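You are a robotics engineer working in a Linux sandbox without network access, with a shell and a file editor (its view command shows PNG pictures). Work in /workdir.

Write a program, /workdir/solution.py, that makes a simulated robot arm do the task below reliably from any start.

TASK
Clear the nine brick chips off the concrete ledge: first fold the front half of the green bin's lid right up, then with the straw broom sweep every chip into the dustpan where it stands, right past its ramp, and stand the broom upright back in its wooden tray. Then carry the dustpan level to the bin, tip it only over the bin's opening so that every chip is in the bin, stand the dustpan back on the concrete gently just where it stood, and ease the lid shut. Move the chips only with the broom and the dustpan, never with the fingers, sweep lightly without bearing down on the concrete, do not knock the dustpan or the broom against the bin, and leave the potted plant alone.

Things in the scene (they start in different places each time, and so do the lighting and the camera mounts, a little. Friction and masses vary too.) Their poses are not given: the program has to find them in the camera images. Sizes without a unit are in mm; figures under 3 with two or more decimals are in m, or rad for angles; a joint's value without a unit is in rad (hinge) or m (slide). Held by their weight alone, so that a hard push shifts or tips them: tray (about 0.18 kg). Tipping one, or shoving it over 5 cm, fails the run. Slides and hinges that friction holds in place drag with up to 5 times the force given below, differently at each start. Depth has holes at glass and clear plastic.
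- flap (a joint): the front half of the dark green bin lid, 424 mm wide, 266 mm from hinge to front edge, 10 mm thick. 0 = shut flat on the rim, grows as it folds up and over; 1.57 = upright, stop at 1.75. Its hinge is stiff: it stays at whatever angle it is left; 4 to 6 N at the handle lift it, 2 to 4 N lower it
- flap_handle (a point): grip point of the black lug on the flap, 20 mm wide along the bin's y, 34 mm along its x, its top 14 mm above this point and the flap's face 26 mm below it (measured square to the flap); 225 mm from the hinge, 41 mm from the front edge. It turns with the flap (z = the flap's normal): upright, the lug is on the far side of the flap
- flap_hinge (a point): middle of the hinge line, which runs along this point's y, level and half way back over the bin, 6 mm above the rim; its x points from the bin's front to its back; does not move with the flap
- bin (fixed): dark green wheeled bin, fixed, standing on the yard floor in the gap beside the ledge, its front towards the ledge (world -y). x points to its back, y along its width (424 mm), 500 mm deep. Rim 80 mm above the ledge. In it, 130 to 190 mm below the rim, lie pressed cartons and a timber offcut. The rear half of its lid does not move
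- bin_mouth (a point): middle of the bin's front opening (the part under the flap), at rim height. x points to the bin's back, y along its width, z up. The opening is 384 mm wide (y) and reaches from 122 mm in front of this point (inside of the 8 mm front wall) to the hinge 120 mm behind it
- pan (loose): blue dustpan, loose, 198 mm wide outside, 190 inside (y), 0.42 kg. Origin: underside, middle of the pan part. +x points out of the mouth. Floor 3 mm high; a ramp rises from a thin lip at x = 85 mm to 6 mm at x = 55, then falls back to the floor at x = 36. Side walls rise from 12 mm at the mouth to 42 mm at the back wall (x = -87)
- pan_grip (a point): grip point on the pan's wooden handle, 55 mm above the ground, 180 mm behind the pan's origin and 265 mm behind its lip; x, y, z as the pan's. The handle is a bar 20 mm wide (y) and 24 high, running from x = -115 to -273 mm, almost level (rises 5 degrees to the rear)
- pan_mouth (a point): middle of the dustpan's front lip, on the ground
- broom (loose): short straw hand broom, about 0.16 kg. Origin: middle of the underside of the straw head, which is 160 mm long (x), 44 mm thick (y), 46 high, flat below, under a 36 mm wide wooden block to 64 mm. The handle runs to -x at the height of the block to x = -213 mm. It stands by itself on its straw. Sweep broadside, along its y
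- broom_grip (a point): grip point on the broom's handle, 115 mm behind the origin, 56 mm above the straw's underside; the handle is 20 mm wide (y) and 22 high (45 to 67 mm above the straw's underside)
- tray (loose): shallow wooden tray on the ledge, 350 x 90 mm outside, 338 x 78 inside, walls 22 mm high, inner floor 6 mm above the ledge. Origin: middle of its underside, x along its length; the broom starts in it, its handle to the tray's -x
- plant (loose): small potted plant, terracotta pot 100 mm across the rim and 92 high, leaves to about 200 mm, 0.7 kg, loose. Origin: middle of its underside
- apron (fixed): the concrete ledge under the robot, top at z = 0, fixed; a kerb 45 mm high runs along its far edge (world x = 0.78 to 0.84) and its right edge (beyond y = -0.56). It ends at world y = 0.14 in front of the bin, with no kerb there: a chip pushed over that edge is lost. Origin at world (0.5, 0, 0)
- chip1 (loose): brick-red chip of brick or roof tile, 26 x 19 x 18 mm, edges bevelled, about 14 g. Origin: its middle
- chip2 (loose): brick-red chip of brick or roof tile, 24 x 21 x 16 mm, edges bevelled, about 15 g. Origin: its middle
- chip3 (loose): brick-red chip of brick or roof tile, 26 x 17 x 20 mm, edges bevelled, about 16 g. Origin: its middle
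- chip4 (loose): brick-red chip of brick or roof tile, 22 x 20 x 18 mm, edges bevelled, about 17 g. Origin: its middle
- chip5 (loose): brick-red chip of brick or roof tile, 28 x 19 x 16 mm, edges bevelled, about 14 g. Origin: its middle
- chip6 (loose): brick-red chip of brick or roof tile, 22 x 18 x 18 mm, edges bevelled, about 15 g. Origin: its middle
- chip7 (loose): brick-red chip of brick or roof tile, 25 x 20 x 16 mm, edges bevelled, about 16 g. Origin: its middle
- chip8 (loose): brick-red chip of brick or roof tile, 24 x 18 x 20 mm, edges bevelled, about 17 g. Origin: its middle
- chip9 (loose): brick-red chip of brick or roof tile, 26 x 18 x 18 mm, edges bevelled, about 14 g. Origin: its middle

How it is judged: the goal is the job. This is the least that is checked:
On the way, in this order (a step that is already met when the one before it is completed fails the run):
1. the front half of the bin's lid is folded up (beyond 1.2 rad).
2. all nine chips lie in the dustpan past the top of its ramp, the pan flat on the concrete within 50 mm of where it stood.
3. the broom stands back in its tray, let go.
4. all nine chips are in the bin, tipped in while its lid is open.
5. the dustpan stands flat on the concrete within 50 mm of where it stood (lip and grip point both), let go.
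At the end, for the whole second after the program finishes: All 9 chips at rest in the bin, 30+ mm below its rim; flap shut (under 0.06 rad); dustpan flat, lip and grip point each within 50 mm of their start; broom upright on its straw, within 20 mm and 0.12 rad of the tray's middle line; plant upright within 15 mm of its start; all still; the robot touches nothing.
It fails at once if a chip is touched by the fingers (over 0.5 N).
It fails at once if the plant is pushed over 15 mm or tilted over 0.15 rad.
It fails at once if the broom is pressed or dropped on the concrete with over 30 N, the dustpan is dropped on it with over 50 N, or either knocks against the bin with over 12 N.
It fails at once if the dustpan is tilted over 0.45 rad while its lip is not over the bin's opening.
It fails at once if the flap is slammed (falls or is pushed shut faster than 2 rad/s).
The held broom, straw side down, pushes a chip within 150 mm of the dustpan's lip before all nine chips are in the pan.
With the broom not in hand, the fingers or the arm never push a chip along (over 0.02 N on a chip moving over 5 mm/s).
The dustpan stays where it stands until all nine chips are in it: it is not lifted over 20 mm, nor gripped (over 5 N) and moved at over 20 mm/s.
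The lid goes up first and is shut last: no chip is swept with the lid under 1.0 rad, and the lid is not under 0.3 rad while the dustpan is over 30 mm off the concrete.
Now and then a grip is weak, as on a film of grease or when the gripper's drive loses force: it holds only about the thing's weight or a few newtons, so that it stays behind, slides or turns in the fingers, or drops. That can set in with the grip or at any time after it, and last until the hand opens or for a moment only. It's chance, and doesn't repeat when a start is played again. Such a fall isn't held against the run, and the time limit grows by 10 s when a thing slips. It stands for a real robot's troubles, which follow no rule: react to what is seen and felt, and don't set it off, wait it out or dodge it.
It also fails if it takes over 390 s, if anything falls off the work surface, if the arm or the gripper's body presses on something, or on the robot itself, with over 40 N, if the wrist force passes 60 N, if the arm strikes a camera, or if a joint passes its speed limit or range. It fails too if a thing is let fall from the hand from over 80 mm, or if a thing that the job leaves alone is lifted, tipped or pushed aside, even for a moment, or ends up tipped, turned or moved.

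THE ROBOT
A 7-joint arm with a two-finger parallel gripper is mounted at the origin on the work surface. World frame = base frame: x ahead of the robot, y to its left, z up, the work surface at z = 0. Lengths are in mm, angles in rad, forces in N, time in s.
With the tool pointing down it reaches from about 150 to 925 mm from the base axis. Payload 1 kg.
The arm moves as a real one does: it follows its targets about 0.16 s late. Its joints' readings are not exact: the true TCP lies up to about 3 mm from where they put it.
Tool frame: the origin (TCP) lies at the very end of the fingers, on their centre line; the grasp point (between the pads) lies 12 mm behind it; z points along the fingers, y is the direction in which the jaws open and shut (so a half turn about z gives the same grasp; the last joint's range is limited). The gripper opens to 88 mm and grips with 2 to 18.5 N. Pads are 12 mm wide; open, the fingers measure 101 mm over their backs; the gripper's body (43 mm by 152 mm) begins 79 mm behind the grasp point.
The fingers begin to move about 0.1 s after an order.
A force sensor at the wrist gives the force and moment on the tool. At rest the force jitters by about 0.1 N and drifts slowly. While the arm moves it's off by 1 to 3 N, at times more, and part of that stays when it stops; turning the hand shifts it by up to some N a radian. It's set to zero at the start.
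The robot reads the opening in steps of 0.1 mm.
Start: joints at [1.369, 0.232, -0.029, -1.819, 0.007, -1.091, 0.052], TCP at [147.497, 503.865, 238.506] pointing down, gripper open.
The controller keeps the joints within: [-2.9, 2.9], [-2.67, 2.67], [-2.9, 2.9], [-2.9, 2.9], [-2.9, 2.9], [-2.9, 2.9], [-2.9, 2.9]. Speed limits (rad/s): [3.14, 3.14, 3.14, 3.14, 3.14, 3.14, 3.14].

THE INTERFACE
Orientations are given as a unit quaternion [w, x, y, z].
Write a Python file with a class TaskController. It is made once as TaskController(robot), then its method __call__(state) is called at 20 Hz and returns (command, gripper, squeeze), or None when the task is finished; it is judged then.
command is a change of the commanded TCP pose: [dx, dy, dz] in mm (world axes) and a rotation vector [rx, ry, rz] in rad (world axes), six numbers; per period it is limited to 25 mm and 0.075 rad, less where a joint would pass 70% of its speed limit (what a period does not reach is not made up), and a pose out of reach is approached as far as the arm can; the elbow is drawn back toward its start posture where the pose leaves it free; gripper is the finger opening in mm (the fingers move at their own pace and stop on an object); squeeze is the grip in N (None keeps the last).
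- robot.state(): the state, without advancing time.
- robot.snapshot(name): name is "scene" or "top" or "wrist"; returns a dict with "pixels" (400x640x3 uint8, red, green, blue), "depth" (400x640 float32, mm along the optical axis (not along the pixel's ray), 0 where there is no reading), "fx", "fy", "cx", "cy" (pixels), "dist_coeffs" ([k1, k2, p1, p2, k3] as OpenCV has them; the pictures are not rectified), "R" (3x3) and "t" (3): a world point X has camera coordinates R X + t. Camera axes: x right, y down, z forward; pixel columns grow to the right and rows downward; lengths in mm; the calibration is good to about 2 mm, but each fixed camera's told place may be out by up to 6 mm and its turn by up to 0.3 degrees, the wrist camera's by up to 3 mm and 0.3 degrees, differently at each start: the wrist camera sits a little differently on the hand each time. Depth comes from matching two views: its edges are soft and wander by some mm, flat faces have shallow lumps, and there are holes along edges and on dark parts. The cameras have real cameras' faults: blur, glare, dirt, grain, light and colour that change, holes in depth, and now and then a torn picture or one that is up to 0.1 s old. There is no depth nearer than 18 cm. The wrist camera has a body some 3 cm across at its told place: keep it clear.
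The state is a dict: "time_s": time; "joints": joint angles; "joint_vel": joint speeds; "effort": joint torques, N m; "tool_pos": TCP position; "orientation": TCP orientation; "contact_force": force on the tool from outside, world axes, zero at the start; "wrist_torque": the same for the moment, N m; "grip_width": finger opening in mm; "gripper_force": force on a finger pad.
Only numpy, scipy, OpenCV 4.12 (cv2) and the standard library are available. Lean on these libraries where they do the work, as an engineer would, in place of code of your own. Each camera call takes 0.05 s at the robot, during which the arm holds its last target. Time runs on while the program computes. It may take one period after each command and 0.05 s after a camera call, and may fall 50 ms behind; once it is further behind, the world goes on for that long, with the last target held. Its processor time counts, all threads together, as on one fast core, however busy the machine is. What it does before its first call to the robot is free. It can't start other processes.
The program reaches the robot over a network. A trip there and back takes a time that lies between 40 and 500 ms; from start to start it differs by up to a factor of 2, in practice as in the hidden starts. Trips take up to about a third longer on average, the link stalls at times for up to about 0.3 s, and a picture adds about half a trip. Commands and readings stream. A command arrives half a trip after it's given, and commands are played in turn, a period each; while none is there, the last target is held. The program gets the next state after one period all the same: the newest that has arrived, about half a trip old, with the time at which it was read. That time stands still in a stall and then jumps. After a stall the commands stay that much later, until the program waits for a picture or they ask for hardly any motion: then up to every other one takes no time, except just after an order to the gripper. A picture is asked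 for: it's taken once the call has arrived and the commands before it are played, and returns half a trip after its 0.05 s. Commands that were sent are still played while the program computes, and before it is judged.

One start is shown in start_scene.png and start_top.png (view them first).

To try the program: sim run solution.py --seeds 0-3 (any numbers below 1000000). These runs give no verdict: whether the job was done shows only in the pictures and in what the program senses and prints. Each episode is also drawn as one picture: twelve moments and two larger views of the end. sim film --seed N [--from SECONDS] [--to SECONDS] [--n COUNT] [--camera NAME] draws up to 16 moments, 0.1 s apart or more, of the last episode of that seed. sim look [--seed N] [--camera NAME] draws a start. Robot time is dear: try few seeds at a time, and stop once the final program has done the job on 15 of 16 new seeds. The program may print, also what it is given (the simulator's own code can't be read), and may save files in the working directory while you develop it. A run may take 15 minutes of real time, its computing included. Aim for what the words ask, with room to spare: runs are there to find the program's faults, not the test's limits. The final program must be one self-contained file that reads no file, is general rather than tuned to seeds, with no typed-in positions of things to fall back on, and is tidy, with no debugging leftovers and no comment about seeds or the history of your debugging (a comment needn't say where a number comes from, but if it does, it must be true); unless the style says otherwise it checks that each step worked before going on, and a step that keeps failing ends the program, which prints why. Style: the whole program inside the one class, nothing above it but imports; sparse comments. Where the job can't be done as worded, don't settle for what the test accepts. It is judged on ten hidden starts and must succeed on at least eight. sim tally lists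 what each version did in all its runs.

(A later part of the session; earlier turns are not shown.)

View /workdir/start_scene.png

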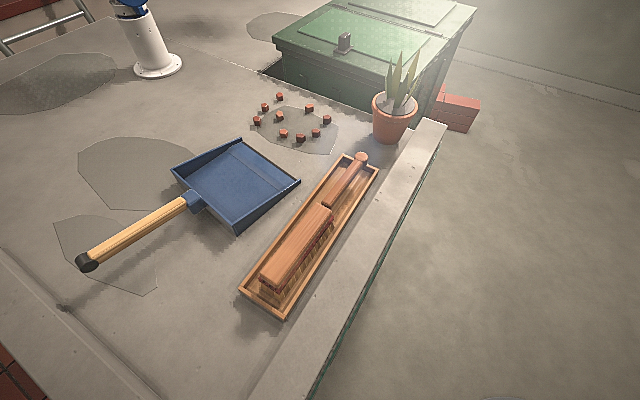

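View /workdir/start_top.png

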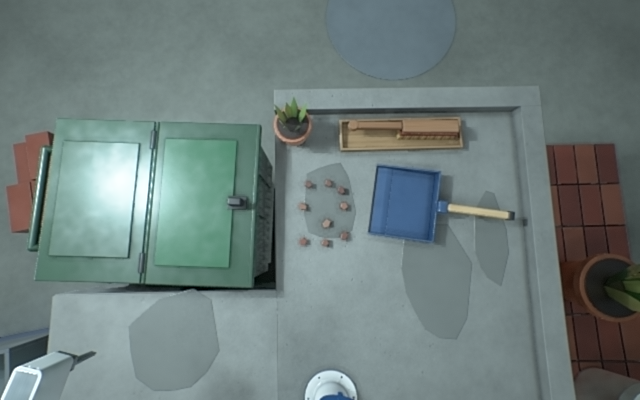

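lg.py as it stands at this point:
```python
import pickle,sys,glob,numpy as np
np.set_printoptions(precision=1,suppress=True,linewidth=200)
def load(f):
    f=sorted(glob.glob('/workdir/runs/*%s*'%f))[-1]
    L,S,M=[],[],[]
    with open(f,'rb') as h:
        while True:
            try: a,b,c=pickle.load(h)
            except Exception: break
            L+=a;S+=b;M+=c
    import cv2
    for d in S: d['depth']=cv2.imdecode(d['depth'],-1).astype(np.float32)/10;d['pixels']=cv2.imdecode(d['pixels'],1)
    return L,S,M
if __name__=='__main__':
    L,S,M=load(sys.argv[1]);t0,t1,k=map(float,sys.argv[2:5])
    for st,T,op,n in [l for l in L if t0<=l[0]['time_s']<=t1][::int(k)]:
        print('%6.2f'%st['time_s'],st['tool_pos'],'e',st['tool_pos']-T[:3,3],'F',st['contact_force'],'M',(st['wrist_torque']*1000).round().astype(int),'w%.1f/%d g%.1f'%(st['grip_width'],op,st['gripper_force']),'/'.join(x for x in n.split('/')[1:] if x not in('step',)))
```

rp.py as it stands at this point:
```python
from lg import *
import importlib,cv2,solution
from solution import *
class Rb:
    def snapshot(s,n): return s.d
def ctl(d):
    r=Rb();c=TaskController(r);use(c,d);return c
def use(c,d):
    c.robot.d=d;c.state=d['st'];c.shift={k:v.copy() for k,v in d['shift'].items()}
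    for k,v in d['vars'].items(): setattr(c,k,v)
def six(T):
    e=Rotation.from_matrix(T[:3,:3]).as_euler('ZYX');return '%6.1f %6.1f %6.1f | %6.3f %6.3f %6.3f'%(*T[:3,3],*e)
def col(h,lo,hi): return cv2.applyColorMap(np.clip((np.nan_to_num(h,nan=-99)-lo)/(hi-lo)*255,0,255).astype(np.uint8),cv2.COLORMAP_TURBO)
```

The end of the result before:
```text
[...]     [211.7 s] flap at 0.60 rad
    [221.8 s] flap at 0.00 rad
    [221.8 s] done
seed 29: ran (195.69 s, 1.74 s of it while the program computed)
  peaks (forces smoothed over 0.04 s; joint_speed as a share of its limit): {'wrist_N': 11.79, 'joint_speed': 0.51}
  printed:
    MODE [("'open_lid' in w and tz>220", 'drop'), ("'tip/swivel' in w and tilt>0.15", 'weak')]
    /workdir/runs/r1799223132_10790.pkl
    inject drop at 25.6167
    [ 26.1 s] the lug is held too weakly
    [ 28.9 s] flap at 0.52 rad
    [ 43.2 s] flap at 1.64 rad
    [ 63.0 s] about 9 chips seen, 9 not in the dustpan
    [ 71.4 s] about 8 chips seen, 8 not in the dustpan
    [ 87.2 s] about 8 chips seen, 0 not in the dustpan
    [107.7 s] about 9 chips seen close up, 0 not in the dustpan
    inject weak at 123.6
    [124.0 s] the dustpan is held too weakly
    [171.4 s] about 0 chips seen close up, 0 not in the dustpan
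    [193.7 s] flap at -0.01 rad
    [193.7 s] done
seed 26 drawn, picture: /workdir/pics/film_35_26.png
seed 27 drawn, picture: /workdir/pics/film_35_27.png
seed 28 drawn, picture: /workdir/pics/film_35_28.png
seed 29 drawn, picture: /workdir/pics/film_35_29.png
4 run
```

```bash
cd /workdir; sim film --seed 27 --from 186 --to 226 --n 16 --camera top; python3 lg.py 10788 107 112 4 | cut -c1-170; python3 - <<'E'
from lg import *
for k in ('10786','10788','10787','10790'):
    L,S,M=load(k);seg={}
    for st,T,op,n in L:
        key='/'.join([x for x in n.split('/')[1:] if x not in('step','follow','move','carry','rest','settle')][:4]);F=np.linalg.norm(st['contact_force']);seg[key]=max(seg.get(key,0),F)
    print(k,{a:round(float(b),1) for a,b in seg.items() if b>7.5})
E
ls -t pics | head -1
```

View /workdir/pics/film_35_27.png

```text
picture: /workdir/pics/part_0_27.png
107.01 [311.3 -83.7 245.7] e [  0.3 -13.   81.8] F [-0.   1.4  0.9] M [ 31 -10   0] w70.0/70 g0.0 sweep/take_broom/carry/move/follow
107.21 [311.5 -80.3 224.5] e [  0.4 -16.  101. ] F [ 0.5  0.6 -0.2] M [13 14  3] w70.0/70 g0.0 sweep/take_broom/carry/move/follow
107.41 [311.5 -74.3 187.5] e [  0.3 -14.5  91.9] F [ 1.2 -0.2 -0.4] M [ 6 14  4] w70.0/70 g0.0 sweep/take_broom/carry/move/follow
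107.59 [311.4 -68.5 151.7] e [ 0.3 -9.9 64.1] F [-0.3  1.1 -0. ] M [15 -1 -6] w70.0/70 g0.0 sweep/take_broom/carry/move/follow
107.82 [310.9 -62.  110.9] e [-0.3 -3.4 29.7] F [ 0.  -0.4  0.2] M [13  7 -5] w70.0/70 g0.0 sweep/take_broom/carry/move/follow
108.00 [310.5 -59.3  92.5] e [-0.7 -0.7 24.5] F [ 0.2  0.3 -0.9] M [17 14 12] w70.0/70 g0.0 sweep/take_broom/carry/move/follow
108.20 [311.6 -58.7  86.9] e [ 0.4 -0.1 32.1] F [ 0.1 -0.   0.4] M [14  6  1] w70.0/70 g0.0 sweep/take_broom/carry/move/follow
108.42 [311.7 -58.5  77.6] e [ 0.5  0.  29.1] F [0.2 1.  0.1] M [27 21  0] w70.0/70 g0.0 sweep/take_broom/carry/move/follow
108.62 [311.3 -58.6  63.7] e [ 0.1  0.  15.7] F [ 0.6  1.7 -0.5] M [17  4  3] w70.0/70 g0.0 sweep/take_broom/grip/settle/rest
108.79 [311.  -58.6  53.7] e [-0.1 -0.   5.7] F [-0.1 -0.5 -0.3] M [12 10  2] w70.0/70 g0.0 sweep/take_broom/grip/settle/rest
109.01 [311.2 -58.6  48.6] e [-0.  -0.   0.6] F [ 0.4  0.7 -0. ] M [10 -8 -5] w70.0/70 g0.0 sweep/take_broom/grip/settle/rest
109.22 [311.2 -58.6  47.9] e [ 0.1  0.  -0.1] F [-0.1  0.7  0.3] M [15 -9  4] w70.0/0 g0.0 sweep/take_broom/grip/fingers
109.41 [311.  -58.6  47.6] e [-0.2  0.  -0.4] F [0.1 0.4 0.1] M [16  2  9] w70.0/0 g0.0 sweep/take_broom/grip/fingers
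109.61 [311.2 -58.6  47.8] e [-0.   0.  -0.2] F [ 0.1  0.4 -0.3] M [12 -1  0] w70.0/0 g0.0 sweep/take_broom/grip/fingers
109.82 [311.2 -58.6  48. ] e [ 0.1 -0.  -0. ] F [0.1 0.4 0.1] M [17 -4  2] w39.1/0 g0.0 sweep/take_broom/grip/fingers
110.02 [311.3 -58.6  48. ] e [ 0.1  0.  -0. ] F [ 0.4  0.2 -1.2] M [  9 -51  -4] w35.9/0 g12.0 sweep/take_broom/grip/fingers
110.21 [311.3 -58.6  48. ] e [ 0.2 -0.  -5.4] F [ 0.4  0.6 -0.7] M [ 22 -57 -19] w36.0/0 g5.3 sweep/take_broom/carry/move/follow
110.38 [311.3 -58.6  48.1] e [  0.2   0.  -19.4] F [ 0.4  0.4 -0.5] M [ 19 -71 -18] w36.0/0 g5.3 sweep/take_broom/carry/move/follow
110.58 [311.2 -58.6  48.7] e [  0.1  -0.1 -36.2] F [ 0.4  0.7 -0.6] M [ 17 -89 -21] w36.0/0 g5.3 sweep/take_broom/carry/move/follow
110.82 [309.8 -58.6  57. ] e [ -1.4   0.  -39.8] F [ 0.4  0.7 -1.5] M [ 14  13 -10] w35.9/0 g5.3 sweep/take_broom/carry/move/follow
110.89 [309.9 -58.2  62.2] e [ -1.3   0.4 -36.2] F [0.1 1.6 0.6] M [ 14 101   4] w34.1/0 g1.8 sweep/recover_broom/rest
111.19 [311.7 -58.4  87. ] e [  0.6   0.2 -11.4] F [ 0.2  0.6 -0.7] M [20 16  6] w0.5/0 g0.0 sweep/recover_broom/rest
111.40 [311.1 -58.7  95.2] e [-0.  -0.1 -3.2] F [-0.7  0.5  0.3] M [20 13 -4] w0.5/0 g0.0 sweep/recover_broom/rest
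111.61 [311.1 -58.7  98.1] e [-0.1 -0.1 -0.2] F [-0.4  0.6 -0.6] M [14 17  2] w0.5/0 g0.0 sweep/recover_broom/rest
111.82 [311.4 -58.5  98.4] e [ 0.2  0.1 -6.6] F [-0.3  0.2  0. ] M [ 4 23  6] w0.5/0 g0.0 sweep/recover_broom/stand_clear/rise_to/move/follow
111.97 [311.7 -58.6  98.5] e [  0.5  -0.  -30.5] F [-0.4  0.3 -0.1] M [13 22  3] w0.5/0 g0.0 sweep/recover_broom/stand_clear/rise_to/move/follow
10786 {'open_lid/swing_flap': 10.9, 'open_lid/swing_flap/fingers': 7.5, 'shut_lid/swing_flap': 10.0}
10788 {'open_lid/swing_flap': 11.3, 'open_lid/swing_flap/fingers': 9.1, 'sweep/recover_broom': 7.8, 'sweep/recover_broom/set_down': 18.1, 'sweep/recover_broom/set_down/wait': 16.5, 'sweep/recover_broom/set_down/fingers': 16.9, 'empty_pan/tip/swivel': 7.5, 'shut_lid/swing_flap': 9.3, 'shut_lid/swing_flap/grip/fingers': 10.2}
10787 {'open_lid/swing_flap': 11.3, 'open_lid/swing_flap/fingers': 7.9, 'shut_lid/swing_flap': 11.6, 'shut_lid/swing_flap/fingers': 11.8, 'shut_lid/swing_flap/grip/fingers': 12.9}
10790 {'open_lid/swing_flap': 12.5, 'open_lid/swing_flap/grip/fingers': 12.6, 'shut_lid/swing_flap': 7.6}
part_0_27.png
```

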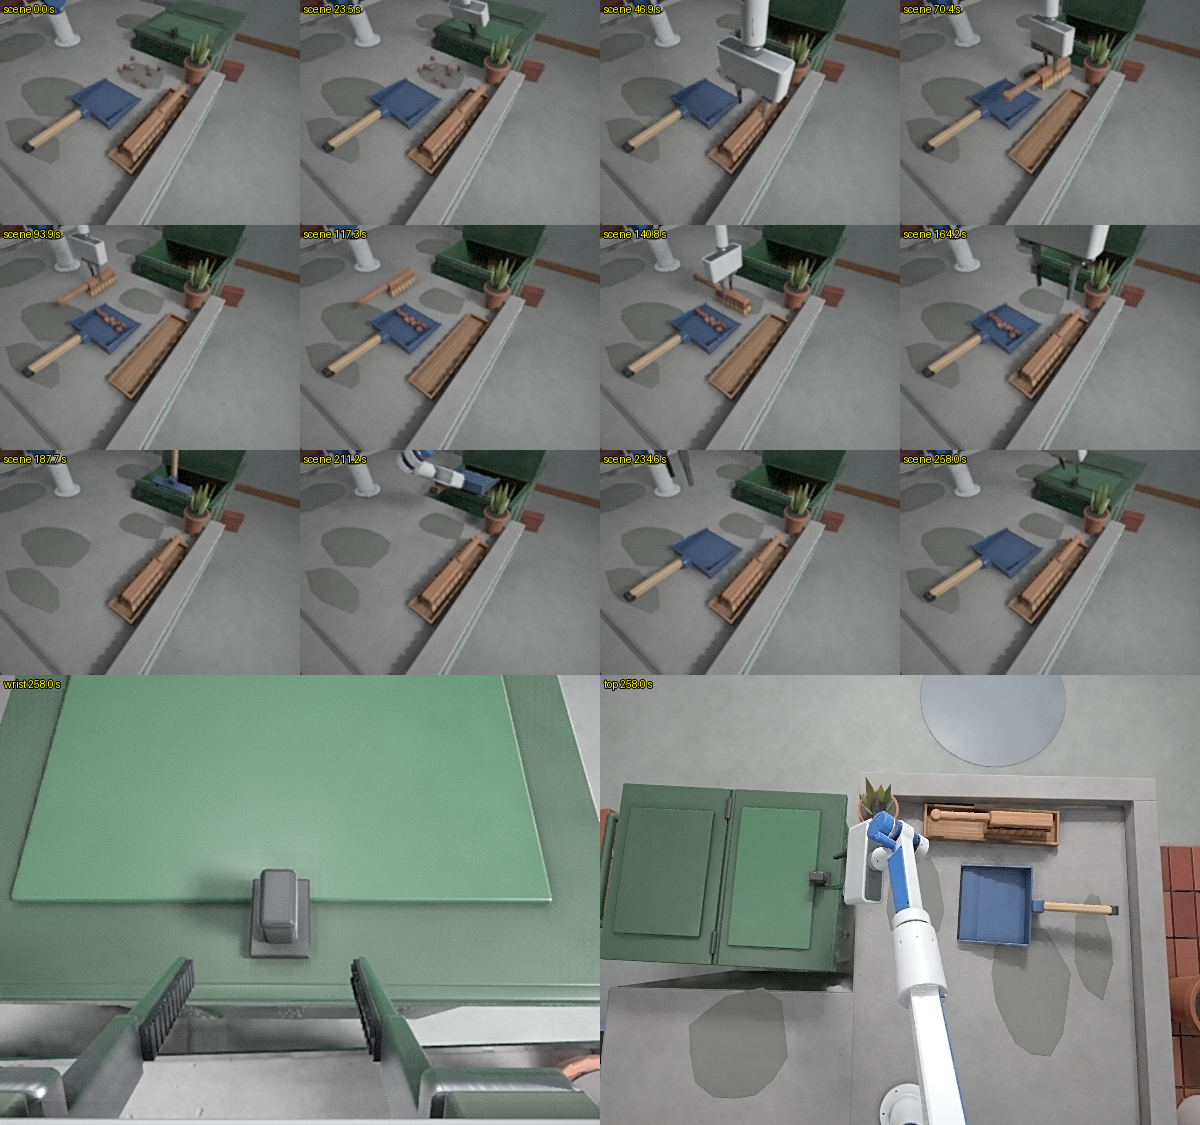

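```bash
cd /workdir; sim tally | tail -8; cat > t6.py <<'E'
from rp import *
import glob
for f in sorted(glob.glob('runs/*')):
    L,S,M=load(f[-9:]);print(f[-9:],end=' ')
    mm=max([np.linalg.norm(l[0]['wrist_torque']) for l in L if 'glide' in l[3] and l[0]['grip_width']>30]);fz=max([l[0]['contact_force'][2] for l in L if 'glide' in l[3]])
    print('maxM %.2f maxFz %.1f'%(mm,fz),'shift',{k:v.round(1).tolist() for k,v in S[-1]['shift'].items()})
    for a,b in zip(S,S[1:]):
        if a['name']=='scene' and b['name']=='top' and a['vars']['held'] and a['vars']['held']>30:
            c=ctl(a);sc=c.cloud('scene');use(c,b);tp=c.cloud('top')
            e=[np.linalg.inv(c.home)@c.fit(c.PAN,p,c.home,9)[0] for p in (sc,tp)]
            ch=c.local(c.pan,c.find_chips([sc,tp],c.carried()))
            print('    ',[np.r_[x[:2,3].round(1),round(c.yaw(x),3)].tolist() for x in e],'sag %.1f'%c.broom_sag([sc,tp])[0],'v',ch[:,1].min().round(),ch[:,1].max().round(),'x',ch[:,0].min().round(),ch[:,0].max().round())
    t=[m[0] for m in M if 'close up' in m[1]][0];d=[d for d in S if d['st']['time_s']<=t and d['name']=='wrist'][-1];c=ctl(d)
    B=np.linalg.inv(c.tray)@c.broom
    print('     wrist pan',six(np.linalg.inv(c.home)@c.pan),' broom in tray',six(B))
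E
python3 t6.py
```

```bash
cd /workdir; cat solution.py
```

```text
version 3, grab.py: 12 runs, on seeds 10-21; peak wrist force 0 N, highest fall 0 mm, largest shift of a thing to be left alone 0 mm
version 4, dev.py: 1 runs, on seeds 1; peak wrist force 13 N, highest fall 0 mm, largest shift of a thing to be left alone 0 mm
version 5, dev.py: 1 runs, on seeds 1; peak wrist force 20 N, highest fall 672 mm, largest shift of a thing to be left alone 79 mm
version 6, dev.py: 4 runs, on seeds 1-4; peak wrist force 27 N, highest fall 179 mm, largest shift of a thing to be left alone 9 mm
version 7, dev.py: 4 runs, on seeds 5-8; peak wrist force 13 N, highest fall 162 mm, largest shift of a thing to be left alone 729 mm
version 8, dev.py: 4 runs, on seeds 22-25; peak wrist force 46 N, highest fall 688 mm, largest shift of a thing to be left alone 738 mm
version 9, dev.py: 4 runs, on seeds 26-29; peak wrist force 18 N, highest fall 168 mm, largest shift of a thing to be left alone 4 mm
The program as it stands hasn't run.
19357.pkl maxM 0.67 maxFz -0.3 shift {'top': [4.0, 1.2, 0.0], 'scene': [-0.2, 5.0, 0.0], 'wrist': [-0.7, -1.0, -0.0]}
     [[-0.3, -0.3, -0.0], [-0.2, -0.5, -0.007]] sag 1.7 v -111.0 47.0 x 132.0 269.0
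     [[-0.3, -0.4, -0.002], [-0.4, -0.2, -0.013]] sag 1.4 v -48.0 47.0 x 140.0 269.0
     [[-0.8, -2.0, -0.014], [-1.4, -1.1, -0.011]] sag 2.3 v -83.0 66.0 x -18.0 -1.0
     [[1.3, -1.7, -0.012], [-1.1, -1.6, -0.014]] sag 1.4 v -83.0 66.0 x -17.0 -1.0
     [[1.2, -1.5, -0.011], [-0.5, -1.7, -0.016]] sag 1.8 v -83.0 66.0 x -18.0 -3.0
     [[-1.1, -2.1, -0.014], [-0.1, -1.6, -0.02]] sag 1.3 v -83.0 64.0 x -22.0 -0.0
     [[0.6, -1.4, -0.01], [-0.3, -1.5, -0.013]] sag 1.4 v -82.0 67.0 x -21.0 1.0
     wrist pan   -0.1   -1.5    0.0 | -0.014  0.000  0.000  broom in tray   62.8    0.9    6.0 | -0.004  0.000  0.000
19358.pkl maxM 0.31 maxFz -0.1 shift {'top': [1.0, 4.1, 0.0], 'scene': [-5.8, 0.9, 0.0], 'wrist': [1.9, -0.0, 0.0]}
     [[-2.9, 0.6, -0.009], [0.6, -0.7, -0.012]] sag 2.2 v -101.0 67.0 x 181.0 308.0
     [[-3.2, 0.0, -0.013], [-0.0, 0.1, -0.011]] sag 2.1 v -41.0 65.0 x 185.0 312.0
     [[-0.1, 0.3, -0.01], [0.5, -0.6, -0.008]] sag 2.2 v -39.0 49.0 x 186.0 313.0
     [[-3.1, 0.0, -0.012], [-0.3, -0.8, -0.013]] sag 2.0 v -56.0 72.0 x -25.0 -5.0
     wrist pan    0.7    0.1    0.0 | -0.006  0.000  0.000  broom in tray   62.6    2.6    6.0 | -0.003  0.000  0.000
19359.pkl maxM 0.36 maxFz -0.7 shift {'top': [3.3, 2.0, 0.0], 'scene': [0.9, -0.2, 0.0], 'wrist': [1.5, -0.7, -0.0]}
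     [[-0.2, 0.1, -0.006], [1.4, 0.6, -0.007]] sag 1.7 v -140.0 23.0 x 139.0 277.0
     [[0.1, -0.0, -0.005], [1.1, 0.1, -0.002]] sag 1.7 v -52.0 26.0 x 143.0 277.0
     [[-0.3, 0.4, -0.004], [0.6, 0.4, -0.001]] sag 1.6 v -79.0 51.0 x -23.0 -4.0
     wrist pan    0.1   -0.2    0.0 | -0.007  0.000  0.000  broom in tray   70.4    2.2    6.0 |  0.009  0.000  0.000
19360.pkl maxM 0.27 maxFz -0.5 shift {'top': [2.9, 0.4, 0.0], 'scene': [2.6, 2.4, 0.0], 'wrist': [1.9, 0.1, 0.0]}
     [[0.2, 0.1, -0.009], [-0.1, -0.3, -0.003]] sag 1.9 v -95.0 63.0 x 171.0 297.0
     [[0.2, 0.0, -0.009], [0.7, 0.1, 0.001]] sag 2.1 v -49.0 63.0 x 171.0 298.0
     [[-0.1, -0.5, -0.012], [0.6, -0.1, -0.004]] sag 1.8 v -51.0 46.0 x 177.0 297.0
     [[-0.1, -0.2, -0.008], [0.3, 1.3, 0.006]] sag 1.9 v -76.0 66.0 x -19.0 -7.0
     wrist pan    0.2    0.2    0.0 | -0.002  0.000  0.000  broom in tray   72.1    2.1    6.0 | -0.006  0.000  0.000
30663.pkl maxM 0.32 maxFz -0.3 shift {'top': [3.2, 2.5, 0.0], 'scene': [9.0, -1.1, 0.0], 'wrist': [1.9, -0.6, 0.0]}
     [[-0.6, 0.2, -0.007], [0.0, -0.2, -0.015]] sag 1.2 v -122.0 50.0 x 176.0 315.0
     [[-0.3, -0.1, -0.009], [0.7, 0.4, -0.016]] sag 1.1 v -44.0 52.0 x 184.0 316.0
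     [[-0.6, 0.0, -0.008], [0.1, 0.7, -0.011]] sag 1.0 v -69.0 64.0 x -23.0 -5.0
     wrist pan    0.3   -0.7    0.0 | -0.004  0.000  0.000  broom in tray   62.9    1.9    6.0 | -0.001  0.000  0.000
30667.pkl maxM 0.32 maxFz -0.9 shift {'top': [2.6, 4.5, 0.0], 'scene': [4.1, 0.3, 0.0], 'wrist': [2.5, -1.3, -0.0]}
     [[-0.4, -0.1, -0.01], [-0.4, 0.5, -0.002]] sag 1.7 v -107.0 61.0 x 170.0 294.0
     [[-0.9, -0.2, -0.011], [-0.8, 1.2, -0.001]] sag 1.8 v -42.0 62.0 x 169.0 294.0
     [[-1.0, -0.3, -0.011], [0.3, 1.3, 0.003]] sag 1.7 v -42.0 46.0 x 170.0 297.0
     [[-0.3, -0.2, -0.01], [-0.7, 0.3, 0.003]] sag 1.6 v -72.0 75.0 x -25.0 -2.0
     wrist pan    0.8   -0.3    0.0 | -0.005  0.000  0.000  broom in tray   70.3    2.1    6.0 | -0.013  0.000  0.000
30668.pkl maxM 0.28 maxFz -0.4 shift {'top': [3.7, 2.0, 0.0], 'scene': [4.5, 3.1, 0.0], 'wrist': [1.5, 2.1, 0.0]}
     [[-2.6, -0.3, -0.011], [0.6, -0.6, -0.011]] sag 1.7 v -90.0 60.0 x 154.0 284.0
     [[-3.3, -0.4, -0.011], [1.1, 0.1, -0.007]] sag 1.8 v -45.0 62.0 x 157.0 288.0
     [[-3.2, -0.2, -0.011], [0.6, -1.2, -0.015]] sag 1.3 v -46.0 43.0 x 147.0 267.0
     [[-1.0, -0.5, -0.012], [-0.1, 1.2, -0.004]] sag 1.5 v -72.0 59.0 x -25.0 -3.0
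     wrist pan    0.6   -0.3    0.0 | -0.006  0.000  0.000  broom in tray   62.4    1.3    6.0 | -0.010  0.000  0.000
30666.pkl maxM 0.39 maxFz -0.5 shift {'top': [5.1, -8.5, 0.0], 'scene': [3.7, 0.3, 0.0], 'wrist': [-1.4, 3.1, 0.0]}
     [[-0.2, 0.5, 0.0], [-0.3, 0.2, 0.0]] sag 1.6 v -68.0 87.0 x 197.0 316.0
     [[-0.0, 0.5, 0.001], [-0.5, -0.1, -0.004]] sag 1.4 v -71.0 45.0 x 198.0 313.0
     [[-0.2, 0.5, 0.0], [-0.0, 0.7, -0.001]] sag 1.7 v -48.0 44.0 x 197.0 316.0
     [[-0.2, 0.5, -0.001], [0.1, 0.3, 0.001]] sag 1.7 v -70.0 73.0 x -19.0 -5.0
     wrist pan    0.4   -0.5    0.0 | -0.006  0.000  0.000  broom in tray   71.1    0.8    6.0 |  0.002  0.000  0.000
10786.pkl maxM 0.42 maxFz -0.8 shift {'top': [8.9, -0.9, 0.0], 'scene': [2.2, -2.7, 0.0], 'wrist': [2.6, 0.8, 0.0]}
     [[0.0, 0.1, -0.001], [0.9, -0.9, -0.006]] sag 0.5 v -43.0 120.0 x 168.0 300.0
     [[-0.1, -0.2, -0.002], [0.4, -0.1, -0.001]] sag 0.7 v -43.0 47.0 x 168.0 298.0
     [[0.1, -0.1, -0.003], [-0.5, 0.2, 0.006]] sag 0.8 v -64.0 67.0 x -22.0 -8.0
     wrist pan    0.5    0.0    0.0 | -0.008  0.000  0.000  broom in tray   67.8    2.0    6.0 | -0.004  0.000  0.000
10787.pkl maxM 0.42 maxFz -0.5 shift {'top': [2.8, -4.5, 0.0], 'scene': [2.9, -2.6, 0.0], 'wrist': [-1.1, 0.6, 0.0]}
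     [[0.1, 0.1, -0.007], [-0.0, -0.3, 0.003]] sag 1.6 v -62.0 110.0 x 188.0 325.0
     [[0.2, -0.3, -0.008], [0.2, 0.6, 0.007]] sag 1.2 v -60.0 46.0 x 151.0 325.0
     [[0.0, -0.3, -0.009], [-0.3, 0.1, -0.001]] sag 0.2 v -64.0 42.0 x 151.0 323.0
     [[0.0, -0.1, -0.008], [-0.6, -0.4, 0.001]] sag 0.3 v -47.0 46.0 x 152.0 324.0
     [[0.2, -0.3, -0.01], [-0.3, 0.6, -0.001]] sag 0.2 v -81.0 66.0 x -26.0 -6.0
     wrist pan    0.8   -0.4    0.0 | -0.009  0.000  0.000  broom in tray   65.3    1.7    6.0 |  0.002  0.000  0.000
10788.pkl maxM 0.31 maxFz -1.2 shift {'top': [-3.4, 2.4, 0.0], 'scene': [-1.7, 0.7, 0.0], 'wrist': [0.5, -3.0, -0.0]}
     [[-0.1, 0.5, -0.007], [0.1, -0.6, -0.007]] sag 1.6 v -61.0 105.0 x 149.0 279.0
     [[-0.4, 0.9, -0.003], [0.7, -0.5, 0.001]] sag 1.5 v -63.0 48.0 x 149.0 279.0
     [[-0.6, 0.5, -0.006], [0.7, -0.5, 0.002]] sag 1.5 v -48.0 48.0 x 148.0 281.0
     [[-0.5, 0.4, -0.008], [1.2, -0.2, -0.001]] sag 1.1 v -54.0 75.0 x 15.0 32.0
     [[0.0, 0.7, -0.005], [1.3, -1.2, -0.004]] sag 0.8 v -56.0 78.0 x -19.0 -5.0
     wrist pan    0.5   -1.0    0.0 | -0.000  0.000  0.000  broom in tray   66.7    2.5    6.0 |  0.007  0.000  0.000
10790.pkl maxM 0.29 maxFz -0.4 shift {'top': [0.6, 2.0, 0.0], 'scene': [-4.9, 3.9, 0.0], 'wrist': [2.6, 0.0, 0.0]}
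     [[0.0, -0.1, -0.01], [1.1, 0.0, 0.006]] sag 1.8 v -27.0 115.0 x 146.0 265.0
     [[-3.0, 0.6, -0.007], [-0.1, -0.9, 0.003]] sag 1.7 v -26.0 41.0 x 148.0 265.0
     [[-0.5, 0.2, -0.009], [-0.5, -1.7, -0.006]] sag 1.7 v -54.0 75.0 x -20.0 -8.0
     wrist pan    0.6   -0.8    0.0 |  0.000  0.000  0.000  broom in tray   60.5    0.9    6.0 | -0.007  0.000  0.000
```

```text
import cv2
import numpy as np
from scipy import ndimage
from scipy.cluster.vq import kmeans2
from scipy.optimize import least_squares
from scipy.spatial import cKDTree
from scipy.spatial.transform import Rotation


class TaskController:
    """Opens the bin, sweeps the chips into the dustpan, empties it and tidies up.

    Poses are 4x4 matrices in mm. Each step is a generator that yields one command per period.
    """

    class Failed(Exception):
        pass

    class Slipped(Exception):
        pass

    DT = 0.05
    # Shapes are unions of boxes (x0, x1, y0, y1, z0, z1, slope of z along x) in the thing's frame.
    PAN = np.array([[-87, 55, -99, 99, 0, 3, 0], [45, 85, -99, 99, 14, 17, -0.19],
                    [-87, 85, 95, 99, 10, 27, -0.174],
                    [-87, 85, -99, -95, 10, 27, -0.174], [-89, -85, -99, 99, 0, 42, 0],
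                    [-113, -87, -15, 15, 28, 54, 0], [-280, -113, -10, 10, 27, 51, -0.0875]])
    BROOM = np.array([[-80, 80, -22, 22, 0, 46, 0], [-77, 77, -18, 18, 46, 64, 0],
                      [-213, -77, -10, 10, 45, 67, 0]])
    TRAY = np.array([[-175, 175, 39, 45, 0, 22, 0], [-175, 175, -45, -39, 0, 22, 0],
                     [169, 175, -45, 45, 0, 22, 0], [-175, -169, -45, 45, 0, 22, 0]])
    FLAP = np.array([[-266, 0, -212, 212, -5, 5, 0], [-210, -25, -165, 165, 5, 11, 0],
                     [-242, -208, -10, 10, 5, 45, 0]])
    LEDGE_EDGE, KERB_X, KERB_Y, RIM, HINGE_Z = 140, 780, -560, 80, 86
    CHIPS, CHIP_RADIUS, LIP = 9, 12, 85
    FLAP_UP, LOW, HIGH = 1.64, 25, 108
    BIN_BOX, PAN_BOX, TRAY_BOX = (-262, 250, -215, 215), (-89, 85, -99, 99), (-175, 175, -45, 45)

    def __init__(self, robot):
        self.robot = robot
        self.rays = {}
        self.shift = {name: np.zeros(3) for name in ("top", "scene", "wrist")}
        self.ground = {}
        self.opening, self.squeeze = 88.0, 18.5
        self.state = self.target = self.held = self.least_pinch = self.force_limit = self.moment = self.grasp = None
        self.hinge = self.flap = self.plant = self.pan = self.home = self.broom = self.broom_home = self.tray = None
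        self.chips = np.zeros((0, 2))
        self.job = self.run()

    def __call__(self, state):
        self.state = state
        if self.target is None:
            self.target = self.tool()
        try:
            command = next(self.job)
        except StopIteration:
            return None
        except self.Failed as why:
            self.say(f"giving up: {why}")
            return None
        return command, self.opening, self.squeeze

    def say(self, text):
        print(f"[{self.state['time_s']:5.1f} s] {text}")

    # ---- geometry

    @staticmethod
    def pose(x=0.0, y=0.0, z=0.0, yaw=0.0, pitch=0.0, roll=0.0):
        T = np.eye(4)
        T[:3, :3] = Rotation.from_euler("ZYX", [yaw, pitch, roll]).as_matrix()
        T[:3, 3] = x, y, z
        return T

    def grasp_pose(self, x, z, lean):
        return self.pose(x, 0, z, pitch=lean, roll=np.pi) @ self.pose(z=12)

    def raised(self, T, height):
        return self.pose(z=height) @ T

    def flat(self, T, z=0.0):
        return self.pose(T[0, 3], T[1, 3], z, self.yaw(T))

    @staticmethod
    def yaw(T):
        return np.arctan2(-T[0, 1], T[1, 1])

    @staticmethod
    def tilt(T):
        return np.arccos(min(T[2, 2], 1.0))

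    @staticmethod
    def local(T, points):
        n = min(points.shape[-1], 3)
        return (points[..., :n] - T[:n, 3]) @ T[:n, :n]

    @staticmethod
    def difference(A, B):
        return B[:3, 3] - A[:3, 3], Rotation.from_matrix(B[:3, :3] @ A[:3, :3].T).as_rotvec()

    def gap(self, A, B):
        return tuple(np.linalg.norm(d) for d in self.difference(A, B))

    @staticmethod
    def box_distance(p, x0, x1, y0, y1):
        dx = np.maximum(x0 - p[..., 0], p[..., 0] - x1)
        dy = np.maximum(y0 - p[..., 1], p[..., 1] - y1)
        return np.hypot(np.maximum(dx, 0), np.maximum(dy, 0)) + np.minimum(np.maximum(dx, dy), 0)

    @staticmethod
    def shape_distance(shape, p):
        x, y, z = p[:, 0:1], p[:, 1:2], p[:, 2:3]
        x0, x1, y0, y1, z0, z1, slope = shape.T
        z = z - slope * x
        d = np.array([np.maximum(x0 - x, x - x1), np.maximum(y0 - y, y - y1), np.maximum(z0 - z, z - z1)])
        return (np.linalg.norm(np.maximum(d, 0), axis=0) + np.minimum(d.max(axis=0), 0)).min(axis=1)

    # ---- motion

    def tool(self):
        T = np.eye(4)
        T[:3, :3] = Rotation.from_quat(np.roll(self.state["orientation"], -1)).as_matrix()
        T[:3, 3] = self.state["tool_pos"]
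        return T

    def step(self, T):
        command = np.concatenate(self.difference(self.target, T))
        self.target = T
        yield command
        if self.held is not None:
            if abs(self.state["grip_width"] - self.held) > 5:
                raise self.Slipped("slipped in the fingers")
            if self.state["gripper_force"] < self.least_pinch:
                raise self.Slipped("is held too weakly")
            if np.linalg.norm(self.state["contact_force"]) > self.force_limit:
                raise self.Slipped("met too much resistance")
            if self.moment is not None and abs(np.linalg.norm(self.state["wrist_torque"]) - self.moment) > 0.35:
                raise self.Slipped("no longer hangs freely")

    def wait(self, seconds):
        for _ in range(round(seconds / self.DT)):
            yield from self.step(self.target)

    def follow(self, pose_at, seconds):
        count = int(np.ceil(seconds / self.DT)) + 8
        ramp = np.minimum(np.arange(1, count + 1), np.arange(count, 0, -1)).clip(max=8)
        for u in np.cumsum(ramp) / ramp.sum():
            yield from self.step(pose_at(u))

    def coordinates(self, T):
        """Position, twist about the vertical and swing of the hand, counted so that the wrist never winds up."""
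        R = Rotation.from_matrix(T[:3, :3] * [1, -1, -1])
        bearing = np.arctan2(T[1, 3], T[0, 3])
        twist = bearing + (2 * np.arctan2(*R.as_quat()[2:]) - bearing + np.pi) % (2 * np.pi) - np.pi
        return np.r_[T[:3, 3], twist, (Rotation.from_rotvec([0, 0, -twist]) * R).as_rotvec()]

    def move(self, goal, speed=260.0, turn=1.1):
        start = self.coordinates(self.target)
        change = self.coordinates(goal) - start

        def hand_at(u):
            c = start + u * change
            T = self.pose(*c[:4])
            T[:3, :3] = T[:3, :3] @ Rotation.from_rotvec(c[4:]).as_matrix() * [1, -1, -1]
            return T

        yield from self.follow(hand_at, max(np.linalg.norm(change[:3]) / speed, np.linalg.norm(change[3:]) / turn))

    def rest(self):
        """Waits until the arm has reached its target or has stopped short of it."""
        began, poses = self.state["time_s"], {}
        for _ in range(80):
            yield from self.step(self.target)
            poses[self.state["time_s"]] = self.tool()
            recent = list(poses.values())[-4:]
            moved, turned = self.gap(recent[0], recent[-1])
            distance, angle = self.gap(recent[-1], self.target)
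            arrived = distance < 2 and angle < 0.012
            if len(recent) == 4 and moved < 0.6 and turned < 0.003 and (arrived or max(poses) - began > 1.4):
                return

    def settle(self):
        """Rests, and makes up for motion that the controller has dropped."""
        goal = self.target
        for retry in (True, False):
            yield from self.rest()
            distance, angle = self.gap(self.tool(), goal)
            if (distance < 4 and angle < 0.02) or np.linalg.norm(self.state["contact_force"]) > 3.5:
                return
            self.say(f"off target by {distance:.0f} mm, {angle:.2f} rad")
            self.target = self.tool()
            if retry:
                yield from self.move(goal, 100, 0.5)

    def rise_to(self, z, speed=200.0):
        if self.target[2, 3] < z:
            yield from self.move(self.raised(self.target, z - self.target[2, 3]), speed)

    def fingers(self, opening):
        """Sets the opening and waits until the fingers have stopped."""
        self.held, self.moment, self.opening = None, None, opening
        widths = {self.state["time_s"]: self.state["grip_width"]}
        for _ in range(70):
            yield from self.step(self.target)
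            widths[self.state["time_s"]] = width = self.state["grip_width"]
            still = len(widths) > 5 and np.ptp(list(widths.values())[-5:]) < 0.35
            if still and (abs(width - opening) < 1.5 or (opening == 0 and self.state["gripper_force"] > 1)):
                return

    def grip(self, width, squeeze, force_limit):
        self.squeeze, self.least_pinch, self.force_limit = squeeze, 0.4 * squeeze, force_limit
        yield from self.settle()
        yield from self.fingers(0.0)
        if abs(self.state["grip_width"] - width) > 5:
            raise self.Slipped("was not gripped squarely")
        self.held = self.state["grip_width"]

    # ---- seeing

    def cloud(self, name):
        """World points of one depth picture, the concrete levelled to z = 0, as rows of x, y, z and a flag
        that is 0 beside the outline of a tall thing, where depth smears."""
        shot = self.robot.snapshot(name)
        depth = shot["depth"]
        if name not in self.rays:
            K = np.array([[shot["fx"], 0, shot["cx"]], [0, shot["fy"], shot["cy"]], [0, 0, 1]])
            grid = np.mgrid[:depth.shape[0], :depth.shape[1]][::-1].reshape(2, -1).T.astype(np.float32)
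            rays = cv2.undistortPoints(grid[:, None], K, np.asarray(shot["dist_coeffs"]))
            self.rays[name] = np.dstack([rays.reshape(*depth.shape, 2), np.ones_like(depth)])
        points = (self.rays[name] * depth[..., None] - shot["t"]) @ shot["R"]
        points += self.tool()[:3, :3] @ self.shift[name] if name == "wrist" else self.shift[name]
        floor = points[::3, ::3][depth[::3, ::3] > 0]
        floor = floor[(abs(floor[:, 2]) < 18) & self.on_ledge(floor)]
        if len(floor) > 2000:
            A = np.c_[floor[:, :2], np.ones(len(floor))]
            plane = np.array([0, 0, np.percentile(floor[:, 2], 40)])
            for tolerance in (5, 3.5, 2.5, 2) if name != "top" else (8, 5, 4):
                near = abs(A @ plane - floor[:, 2]) < tolerance
                plane = np.linalg.lstsq(A[near], floor[near, 2], rcond=None)[0]
            self.ground[name] = np.median(A @ plane)
            points[..., 2] -= points[..., :2] @ plane[:2] + plane[2]
        else:
            points[..., 2] -= self.ground.get(name, 0.0)
        valid = (depth > 0) & (points[..., 2] > -30)
        smeared = cv2.dilate((valid & (points[..., 2] > 48)).astype(np.uint8), np.ones((11, 11)))
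        return np.c_[points[valid], 1 - smeared[valid]]

    def on_ledge(self, p):
        x, y = p[..., 0], p[..., 1]
        return (x > 150) & (x < self.KERB_X - 12) & (y > self.KERB_Y + 12) & (y < self.LEDGE_EDGE)

    def height_map(self, points, cell, blur):
        """Mean height on a grid over the ledge, with the cells' world x and y."""
        edges = np.arange(100, self.KERB_X + 60, cell), np.arange(self.KERB_Y - 60, self.LEDGE_EDGE + 60, cell)
        xy = np.dstack(np.meshgrid(*edges, indexing="ij")) + cell / 2
        points = points[self.on_ledge(points)]
        index = np.ravel_multi_index(((points[:, :2] - xy[0, 0]) / cell).round().astype(int).T, xy.shape[:2])
        total, count = (cv2.GaussianBlur(np.bincount(index, w, xy[..., 0].size).reshape(xy.shape[:2])
                                         .astype(np.float32), (0, 0), blur / cell) for w in (points[:, 2], None))
        return total / np.where(count > 0.03, count, np.nan), xy

    def search(self, shape, points):
        """Best match of a shape's height profile anywhere on the ledge, at any heading."""
        cell, half = 5.0, 45
        heights, xy = self.height_map(points[points[:, 2] < 130], cell, 3.0)
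        heights = np.pad(np.nan_to_num(heights), half)
        middle = (shape[:, 0].min() + shape[:, 1].max()) / 2
        x, y = np.mgrid[-half:half + 1, -half:half + 1] * cell
        x += middle
        profile = np.max([(z1 + slope * x) * (x > x0 - 1) * (x < x1 + 1) * (y > y0 - 1) * (y < y1 + 1)
                          for x0, x1, y0, y1, _, z1, slope in shape], axis=0).astype(np.float32)
        mask = cv2.dilate((profile > 0).astype(np.float32), np.ones((7, 7)))
        profile = cv2.GaussianBlur(profile, (0, 0), 0.8)
        best = (np.inf,)
        for degrees in range(0, 360, 4):
            turn = cv2.getRotationMatrix2D((half, half), degrees, 1)
            t, m = (cv2.warpAffine(image, turn, image.shape) for image in (profile, mask))
            cost = (cv2.matchTemplate(heights ** 2, m, cv2.TM_CCORR) + (t * t * m).sum()
                    - 2 * cv2.matchTemplate(heights, t * m, cv2.TM_CCORR))
            at = np.unravel_index(cost.argmin(), cost.shape)
            best = min(best, (cost[at], *xy[at], np.radians(degrees)))
        return self.pose(best[1], best[2], 0, best[3]) @ self.pose(-middle)

    def fit(self, shape, points, T, lowest, free=3, gates=(22, 9)):
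        """Refines a pose (x, y, yaw, then z, pitch, roll); also gives the share of the shape's top that is seen."""
        points = points[(points[:, 2] > lowest) & (np.linalg.norm(points[:, :2] - T[:2, 3], axis=1) < 380)]
        scale = np.array([1, 1, 0.01, 1, 0.01, 0.02])

        def moved(v):
            x, y, yaw, z, pitch, roll = np.pad(v, (0, 6 - free)) * scale
            return self.pose(x, y, z, yaw, pitch, roll)

        for gate in gates:
            p = self.local(T, points)
            p = p[self.box_distance(p, shape[:, 0].min(), shape[:, 1].max(),
                                    shape[:, 2].min(), shape[:, 3].max()) < gate]
            p = p[::1 + len(p) // 12000]
            p = p[self.shape_distance(shape, p) < gate]
            if len(p) < 40:
                return T, 0.0
            p = p[::1 + len(p) // 3000]
            result = least_squares(lambda v: self.shape_distance(shape, self.local(moved(v), p)), np.zeros(free),
                                   loss="soft_l1", f_scale=1.5, max_nfev=20, xtol=1e-3, ftol=1e-4)
            T = T @ moved(result.x)
        top = np.array([(x, y, z1 + slope * x) for x0, x1, y0, y1, _, z1, slope in shape
                        for x in np.arange(x0 + 2, x1, 10) for y in np.arange(y0 + 2, y1, 10)])
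        top = top[(top @ T[2, :3] + T[2, 3] > lowest + 4) & (self.shape_distance(shape, top) > -1)]
        return T, np.mean(cKDTree(p).query(top)[0] < 9) if len(top) else 0.0

    def look(self, shape, T, lowest, what, camera="wrist", free=3, needed=0.45):
        """Fits a shape in fresh pictures until two of them agree."""
        yield from self.settle()
        found = []
        for _ in range(5):
            fitted, seen = self.fit(shape, self.cloud(camera), T, lowest, free)
            if seen > needed:
                for other in found:
                    distance, angle = self.gap(fitted, other)
< truncated lines 319-660 >
...se self.sweep_in(strays)
        raise self.Failed("the chips do not go into the dustpan")

    def stow_broom(self):
        yield from self.carry(self.before_mouth())
        yield from self.carry(self.raised(self.broom_home, 52))
        yield from self.carry(self.raised(self.broom_home, 18), 80)
        yield from self.set_down(self.broom_home, 1.0)
        self.broom = self.broom_home

    def recover_broom(self):
        self.held = None
        yield from self.rest()
        if self.in_hand():
            here = self.carried()
            if self.box_distance(self.local(self.tray, here[:2, 3]), *self.TRAY_BOX) < 0 and here[2, 3] < 40:
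                yield from self.set_down(self.flat(here, 7), 1.0)
            else:
                yield from self.carry(self.flat(here, 58), 60)
                yield from self.carry(self.before_mouth())
                yield from self.park()
                sag = self.broom_sag([self.cloud("scene"), self.cloud("top")])[0]
                yield from self.set_down(self.flat(self.carried(), np.clip(sag - 1, 0, 15)), 1.0)
        yield from self.stand_clear()
        top = self.cloud("top")
        self.pan = self.fit(self.PAN, top, self.pan, 9)[0]
        top = top[self.shape_distance(self.PAN[2:], self.local(self.pan, top)) > 14]
        self.broom = self.fit(self.BROOM, top, self.search(self.BROOM, top), 30, 4)[0]

    def look_at_pan(self):
        """Finds the chips in and around the dustpan close up, and those further off with the fixed cameras."""
        yield from self.rise_to(200)
        yield from self.move(self.viewpoint(self.pan, -10, 270))
        self.pan = yield from self.look(self.PAN, self.pan, 9, "dustpan")
        for _ in range(2):
            near = self.find_chips([self.cloud("wrist")], self.broom)
            far = self.find_chips([self.cloud("scene"), self.cloud("top")], self.broom)
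            self.chips = np.vstack([near[self.box_distance(self.local(self.pan, near), *self.PAN_BOX) < 20],
                                    far[self.box_distance(self.local(self.pan, far), *self.PAN_BOX) >= 20]])
            if not len(self.strays(self.chips)):
                break
        self.say(f"about {len(self.chips)} chips seen close up, {len(self.strays(self.chips))} not in the dustpan")

    def sweep(self):
        yield from self.look_at_broom()
        if self.tray is None:
            self.tray = yield from self.look(self.TRAY, self.flat(self.broom) @ self.pose(-66), 12, "tray", needed=0.3)
            self.broom_home = self.tray @ self.pose(self.local(self.tray, self.broom[:3, 3])[0], 0, 6)
        swept = False
        for _ in range(6):
            try:
                yield from self.take_broom()
                if not swept:
                    yield from self.sweep_chips()
                    swept = True
                yield from self.stow_broom()
            except self.Slipped as why:
                self.say(f"the broom {why}")
                yield from self.recover_broom()
            yield from self.look_at_broom()
            if self.box_distance(self.local(self.tray, self.broom[:2, 3]), *self.TRAY_BOX) < 0:
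                self.tray = self.fit(self.TRAY, self.cloud("wrist"), self.tray, 12)[0]
            if swept and self.broom_is_home():
                yield from self.look_at_pan()
                if not len(self.strays(self.chips)):
                    return
                swept = False
                yield from self.look_at_broom()
        raise self.Failed("the sweeping does not get done")

    # ---- the dustpan

    def pan_in_hand(self):
        """The held dustpan's pose or None, and whether chips show in it."""
        for _ in range(2):
            points, expected = self.cloud("wrist"), self.carried()
            points = points[abs(self.local(expected, points)[:, 2]) < 110]
            seen, share = self.fit(self.PAN, points, expected, 9, 6, (45, 25, 12, 6))
            if share > 0.45:
                p = self.local(seen, points)
                return seen, np.sum((self.box_distance(p, -50, 85, -85, 85) < 0) & (abs(p[:, 2] - 21) < 8)) > 200
        return None, True

    def lip_reach(self, T):
        """How far the foremost corner of the lip is past the front of the bin."""
        corners = np.array([[self.LIP, -99, 0, 1], [self.LIP, 99, 0, 1]]) @ T.T
        return self.local(self.hinge, corners)[:, 0].max() - self.BIN_BOX[0]

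    def swivel(self, goal, turn):
        """Turns the dustpan about its lip."""
        start = self.carried() @ self.pose(self.LIP)
        shift, spin = self.difference(start, goal @ self.pose(self.LIP))

        def hand_at(u):
            T = self.pose(*(start[:3, 3] + u * shift))
            T[:3, :3] = Rotation.from_rotvec(u * spin).as_matrix() @ start[:3, :3]
            return T @ self.pose(-self.LIP) @ self.grasp

        yield from self.follow(hand_at, max(np.linalg.norm(spin) / turn, np.linalg.norm(shift) / 60))

    def level_pan(self):
        """Brings the held dustpan from however it lies to level and clear of the ledge or the rim."""
        T = self.carried()
        x, y, z = self.local(self.flat(self.hinge), (T @ self.pose(self.LIP))[:3, 3])
        if x > self.BIN_BOX[0] + 20 and T[2, 0] < -0.2:
            T = T @ self.pose(-np.clip((x + 110) / max(T[2, 2], 0.3), 0, 120), 0, 10)
            yield from self.carry(T, 40)
            yield from self.carry(self.raised(T, max(self.RIM + 10 - (T @ self.pose(self.LIP))[2, 3], 0)), 60)
            yield from self.swivel(self.flat(self.hinge, self.HIGH) @ self.pose(-130 - self.LIP, np.clip(y, -50, 50)), 0.5)
        elif x > self.BIN_BOX[0] - 20 and z > self.RIM - 10:
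            yield from self.carry(self.flat(T, self.HIGH), 60, 0.3)
        else:
            yield from self.carry(self.flat(T, self.LOW) @ self.pose(-max(self.lip_reach(self.flat(T)) + 20, 0)), 40, 0.4)

    def take_pan(self):
        """The pads alone cannot stop the dustpan from pivoting, so the hand leans back until its body
        lies on the handle's tail."""
        pitch = np.arctan2(-self.pan[2, 0], self.pan[2, 2])
        lean = max(-1.07, -1.5 - pitch)
        self.grasp = self.grasp_pose(-130, 50, lean)
        self.opening = 60.0
        approach = self.pose(-60, 0, 22) if pitch > 0.6 else self.pose(z=60)
        if self.tilt(self.pan) > 0.05:
            if self.local(self.hinge, (self.pan @ approach @ self.grasp @ self.pose(66, 0, -147))[:3, 3])[0] > -35:
                raise self.Failed("the dustpan lies too close to the flap to be taken up")
            above = self.raised(self.pan @ approach @ self.grasp, 110)
            yield from self.move(self.pose(*above[:2, 3], max(above[2, 3], 280), self.yaw(self.pan), roll=np.pi))
            yield from self.move(above, 150, 0.7)
            yield from self.carry(self.pan @ approach, 100)
            self.pan = yield from self.look(self.PAN, self.pan, 9, "dustpan", free=6, needed=0.15)
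        yield from self.carry(self.pan @ approach)
        yield from self.carry(self.pan, 70)
        yield from self.grip(20, 18.5, 18)
        yield from self.level_pan()
        level = self.carried()
        for _ in range(4):
            yield from self.rest()
            seen = self.pan_in_hand()[0]
            droop = np.inf if seen is None else -np.arcsin(seen[2, 0])
            if abs(droop) < 0.025:
                return
            lean -= droop
            if lean < -1.3:
                break
            self.grasp = self.grasp_pose(-130, 50, lean)
            yield from self.carry(level, turn=0.25)
        raise self.Slipped("does not hang level")

    def route(self, start, end):
        """A level path that stays low except where it has to clear the bin's rim."""
        shift, spin = self.difference(self.flat(start), self.flat(end))

        def pan_at(u):
            T = self.pose(*(start[:2, 3] + u * shift[:2]), 0, self.yaw(start) + u * spin[2])
            near = np.clip((self.lip_reach(T) + 140) / 120, 0, 1)
            return self.raised(T, self.LOW + (self.HIGH - self.LOW) * near ** 2 * (3 - 2 * near))

        return pan_at, np.linalg.norm(shift)

    def convey(self, end):
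        pan_at, length = self.route(self.carried(), end)
        if self.gap(self.carried(), pan_at(0))[0] > 2:
            yield from self.carry(pan_at(0), 70)
        yield from self.rest()
        self.moment = np.linalg.norm(self.state["wrist_torque"])
        yield from self.follow(lambda u: pan_at(u) @ self.grasp, max(length / 115, 0.5))
        self.moment = None

    def over_bin(self):
        """Where to tip: as near the middle of the opening as the way past the plant allows."""
        for aside in range(0, 61, 5):
            over = self.flat(self.hinge, self.HIGH) @ self.pose(-130 - self.LIP, aside)
            paths = [self.route(start, over)[0] for start in (self.carried(), self.home)]
            if min(self.box_distance(self.local(pan_at(u), self.plant), *self.PAN_BOX)
                   for pan_at in paths for u in np.linspace(0, 1, 15)) > 90:
                break
        return over

    def tip(self):
        over = self.over_bin()
        yield from self.convey(over)
        for angle in (1.1, 1.3):
            yield from self.swivel(over @ self.pose(self.LIP, 0, -22 * angle, pitch=angle) @ self.pose(-self.LIP), 0.5)
            yield from self.rest()
            seen, loaded = self.pan_in_hand()
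            if seen is None or self.gap(seen, self.carried())[0] > 12:
                raise self.Slipped("has shifted in the fingers")
            if not loaded:
                break
        yield from self.swivel(over, 0.6)

    def return_pan(self):
        yield from self.convey(self.home)
        yield from self.set_down(self.home, 2.5)
        self.pan = self.home

    def hunt_pan(self, points, last):
        """Best pose of a dropped dustpan near where it was last held, at any pitch."""
        cell, size = 7.0, np.array([130, 80, 64])
        corner = self.flat(last) @ self.pose(*-size[:2] * cell / 2 - [80, 0], -63)
        bin_wall = (abs(self.box_distance(self.local(self.hinge, points), -250, 0, -204, 204)) < 18) \
            & (points[:, 2] < self.RIM + 6)
        points = points[~bin_wall & (self.local(self.hinge, points)[:, 0] < -15)]
        index = (self.local(corner, points[points[:, 2] > 9]) / cell).round().astype(int)
        empty = np.ones(size, bool)
        empty[tuple(index[((index >= 0) & (index < size)).all(axis=1)].T)] = False
        closeness = np.exp(-(ndimage.distance_transform_edt(empty) / 1.3) ** 2).astype(np.float32).ravel()
        body = np.array([(x, y, 3) for x in (-60, 0, 60) for y in (-70, 0, 70)]
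                        + [(x, y, 23 - 0.174 * x) for x in range(-80, 41, 30) for y in (-97, 97)]
                        + [(-87, y, z) for y in range(-90, 91, 30) for z in (12, 36)])
        handle = np.array([(x, 0, 45 - 0.0875 * x) for x in range(-270, -110, 16)])
        places = np.mgrid[50:95:2, 32:49:2, 5:34:2].reshape(3, -1).T
        strides, best = np.array([size[1] * size[2], size[2], 1]), (0.0, None)
        for yaw in np.arange(-0.45, 0.46, 0.15):
            for pitch in np.arange(-0.72, 1.7, 0.12):
                for swing in np.arange(-0.45, 0.46, 0.15) if pitch > 0.7 else (0,):
                    R = self.pose(yaw=yaw, pitch=pitch) @ self.pose(yaw=swing)
                    score = np.prod([closeness.take((places @ strides)[:, None] + (part @ R[:3, :3].T / cell).round()
                                                    .astype(int) @ strides, mode="clip").mean(axis=1)
                                     for part in (body, handle)], axis=0)
                    if score.max() > best[0]:
                        best = score.max(), corner @ self.pose(*places[score.argmax()] * cell) @ R
        score, T = best
        if score < 0.2:
            return None
        if self.tilt(T) < 0.15 and T[2, 3] < 20:
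            return self.fit(self.PAN, points, self.flat(T), 9)[0]
        return self.fit(self.PAN, points, T, 9, 6, (16, 9))[0]

    def recover_pan(self):
        self.held = self.moment = None
        yield from self.rest()
        if self.in_hand():
            self.held, self.least_pinch, self.force_limit = self.state["grip_width"], 0.0, 22
            try:
                if self.carried()[2, 3] < self.LOW + 5 and self.tilt(self.carried()) < 0.1:
                    yield from self.set_down(self.flat(self.carried()), 2.0)
                elif self.tilt(self.carried()) > 0.05 and self.gap(self.carried(), self.pan)[0] < 10:
                    yield from self.fingers(65.0)
                else:
                    seen = self.pan_in_hand()[0]
                    if seen is not None:
                        self.grasp = np.linalg.inv(seen) @ self.target
                    yield from self.level_pan()
                    yield from self.return_pan()
            except self.Slipped as why:
                self.say(f"the dustpan {why}")
                self.held = self.moment = None
                yield from self.rest()
                if self.in_hand():
                    raise self.Failed("the dustpan is stuck")
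        last = self.carried()
        yield from self.stand_clear()
        for _ in range(2):
            found = self.hunt_pan(np.vstack([self.cloud("top"), self.cloud("scene")]), last)
            if found is not None:
                self.pan = found
                return
        raise self.Failed("the dustpan has fallen where it cannot be taken up")

    def pan_is_home(self):
        return all(self.gap(self.pan @ self.pose(x), self.home @ self.pose(x))[0] < 20 for x in (self.LIP, -180))

    def empty_pan(self):
        loaded = True
        for _ in range(6):
            try:
                yield from self.take_pan()
                if loaded:
                    yield from self.tip()
                    loaded = False
                yield from self.return_pan()
            except self.Slipped as why:
                self.say(f"the dustpan {why}")
                yield from self.recover_pan()
            if self.tilt(self.pan) < 0.05:
                yield from self.look_at_pan()
                loaded = (self.box_distance(self.local(self.pan, self.chips), *self.PAN_BOX) < 0).any()
                if not loaded and self.pan_is_home():
                    return
        raise self.Failed("the dustpan does not get emptied and put back")

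    # ---- the job

    def run(self):
        fixed = yield from self.survey()
        yield from self.move(self.viewpoint(self.hinge, -400, 290))
        yield from self.calibrate(fixed)
        yield from self.open_lid()
        yield from self.move(self.viewpoint(self.pan, 0, 280, -np.pi / 2))
        for _ in range(3):
            yield from self.sweep()
            yield from self.empty_pan()
            if not len(self.chips):
                break
        else:
            raise self.Failed("chips are still left on the ledge")
        yield from self.shut_lid()
        self.say("done")
```

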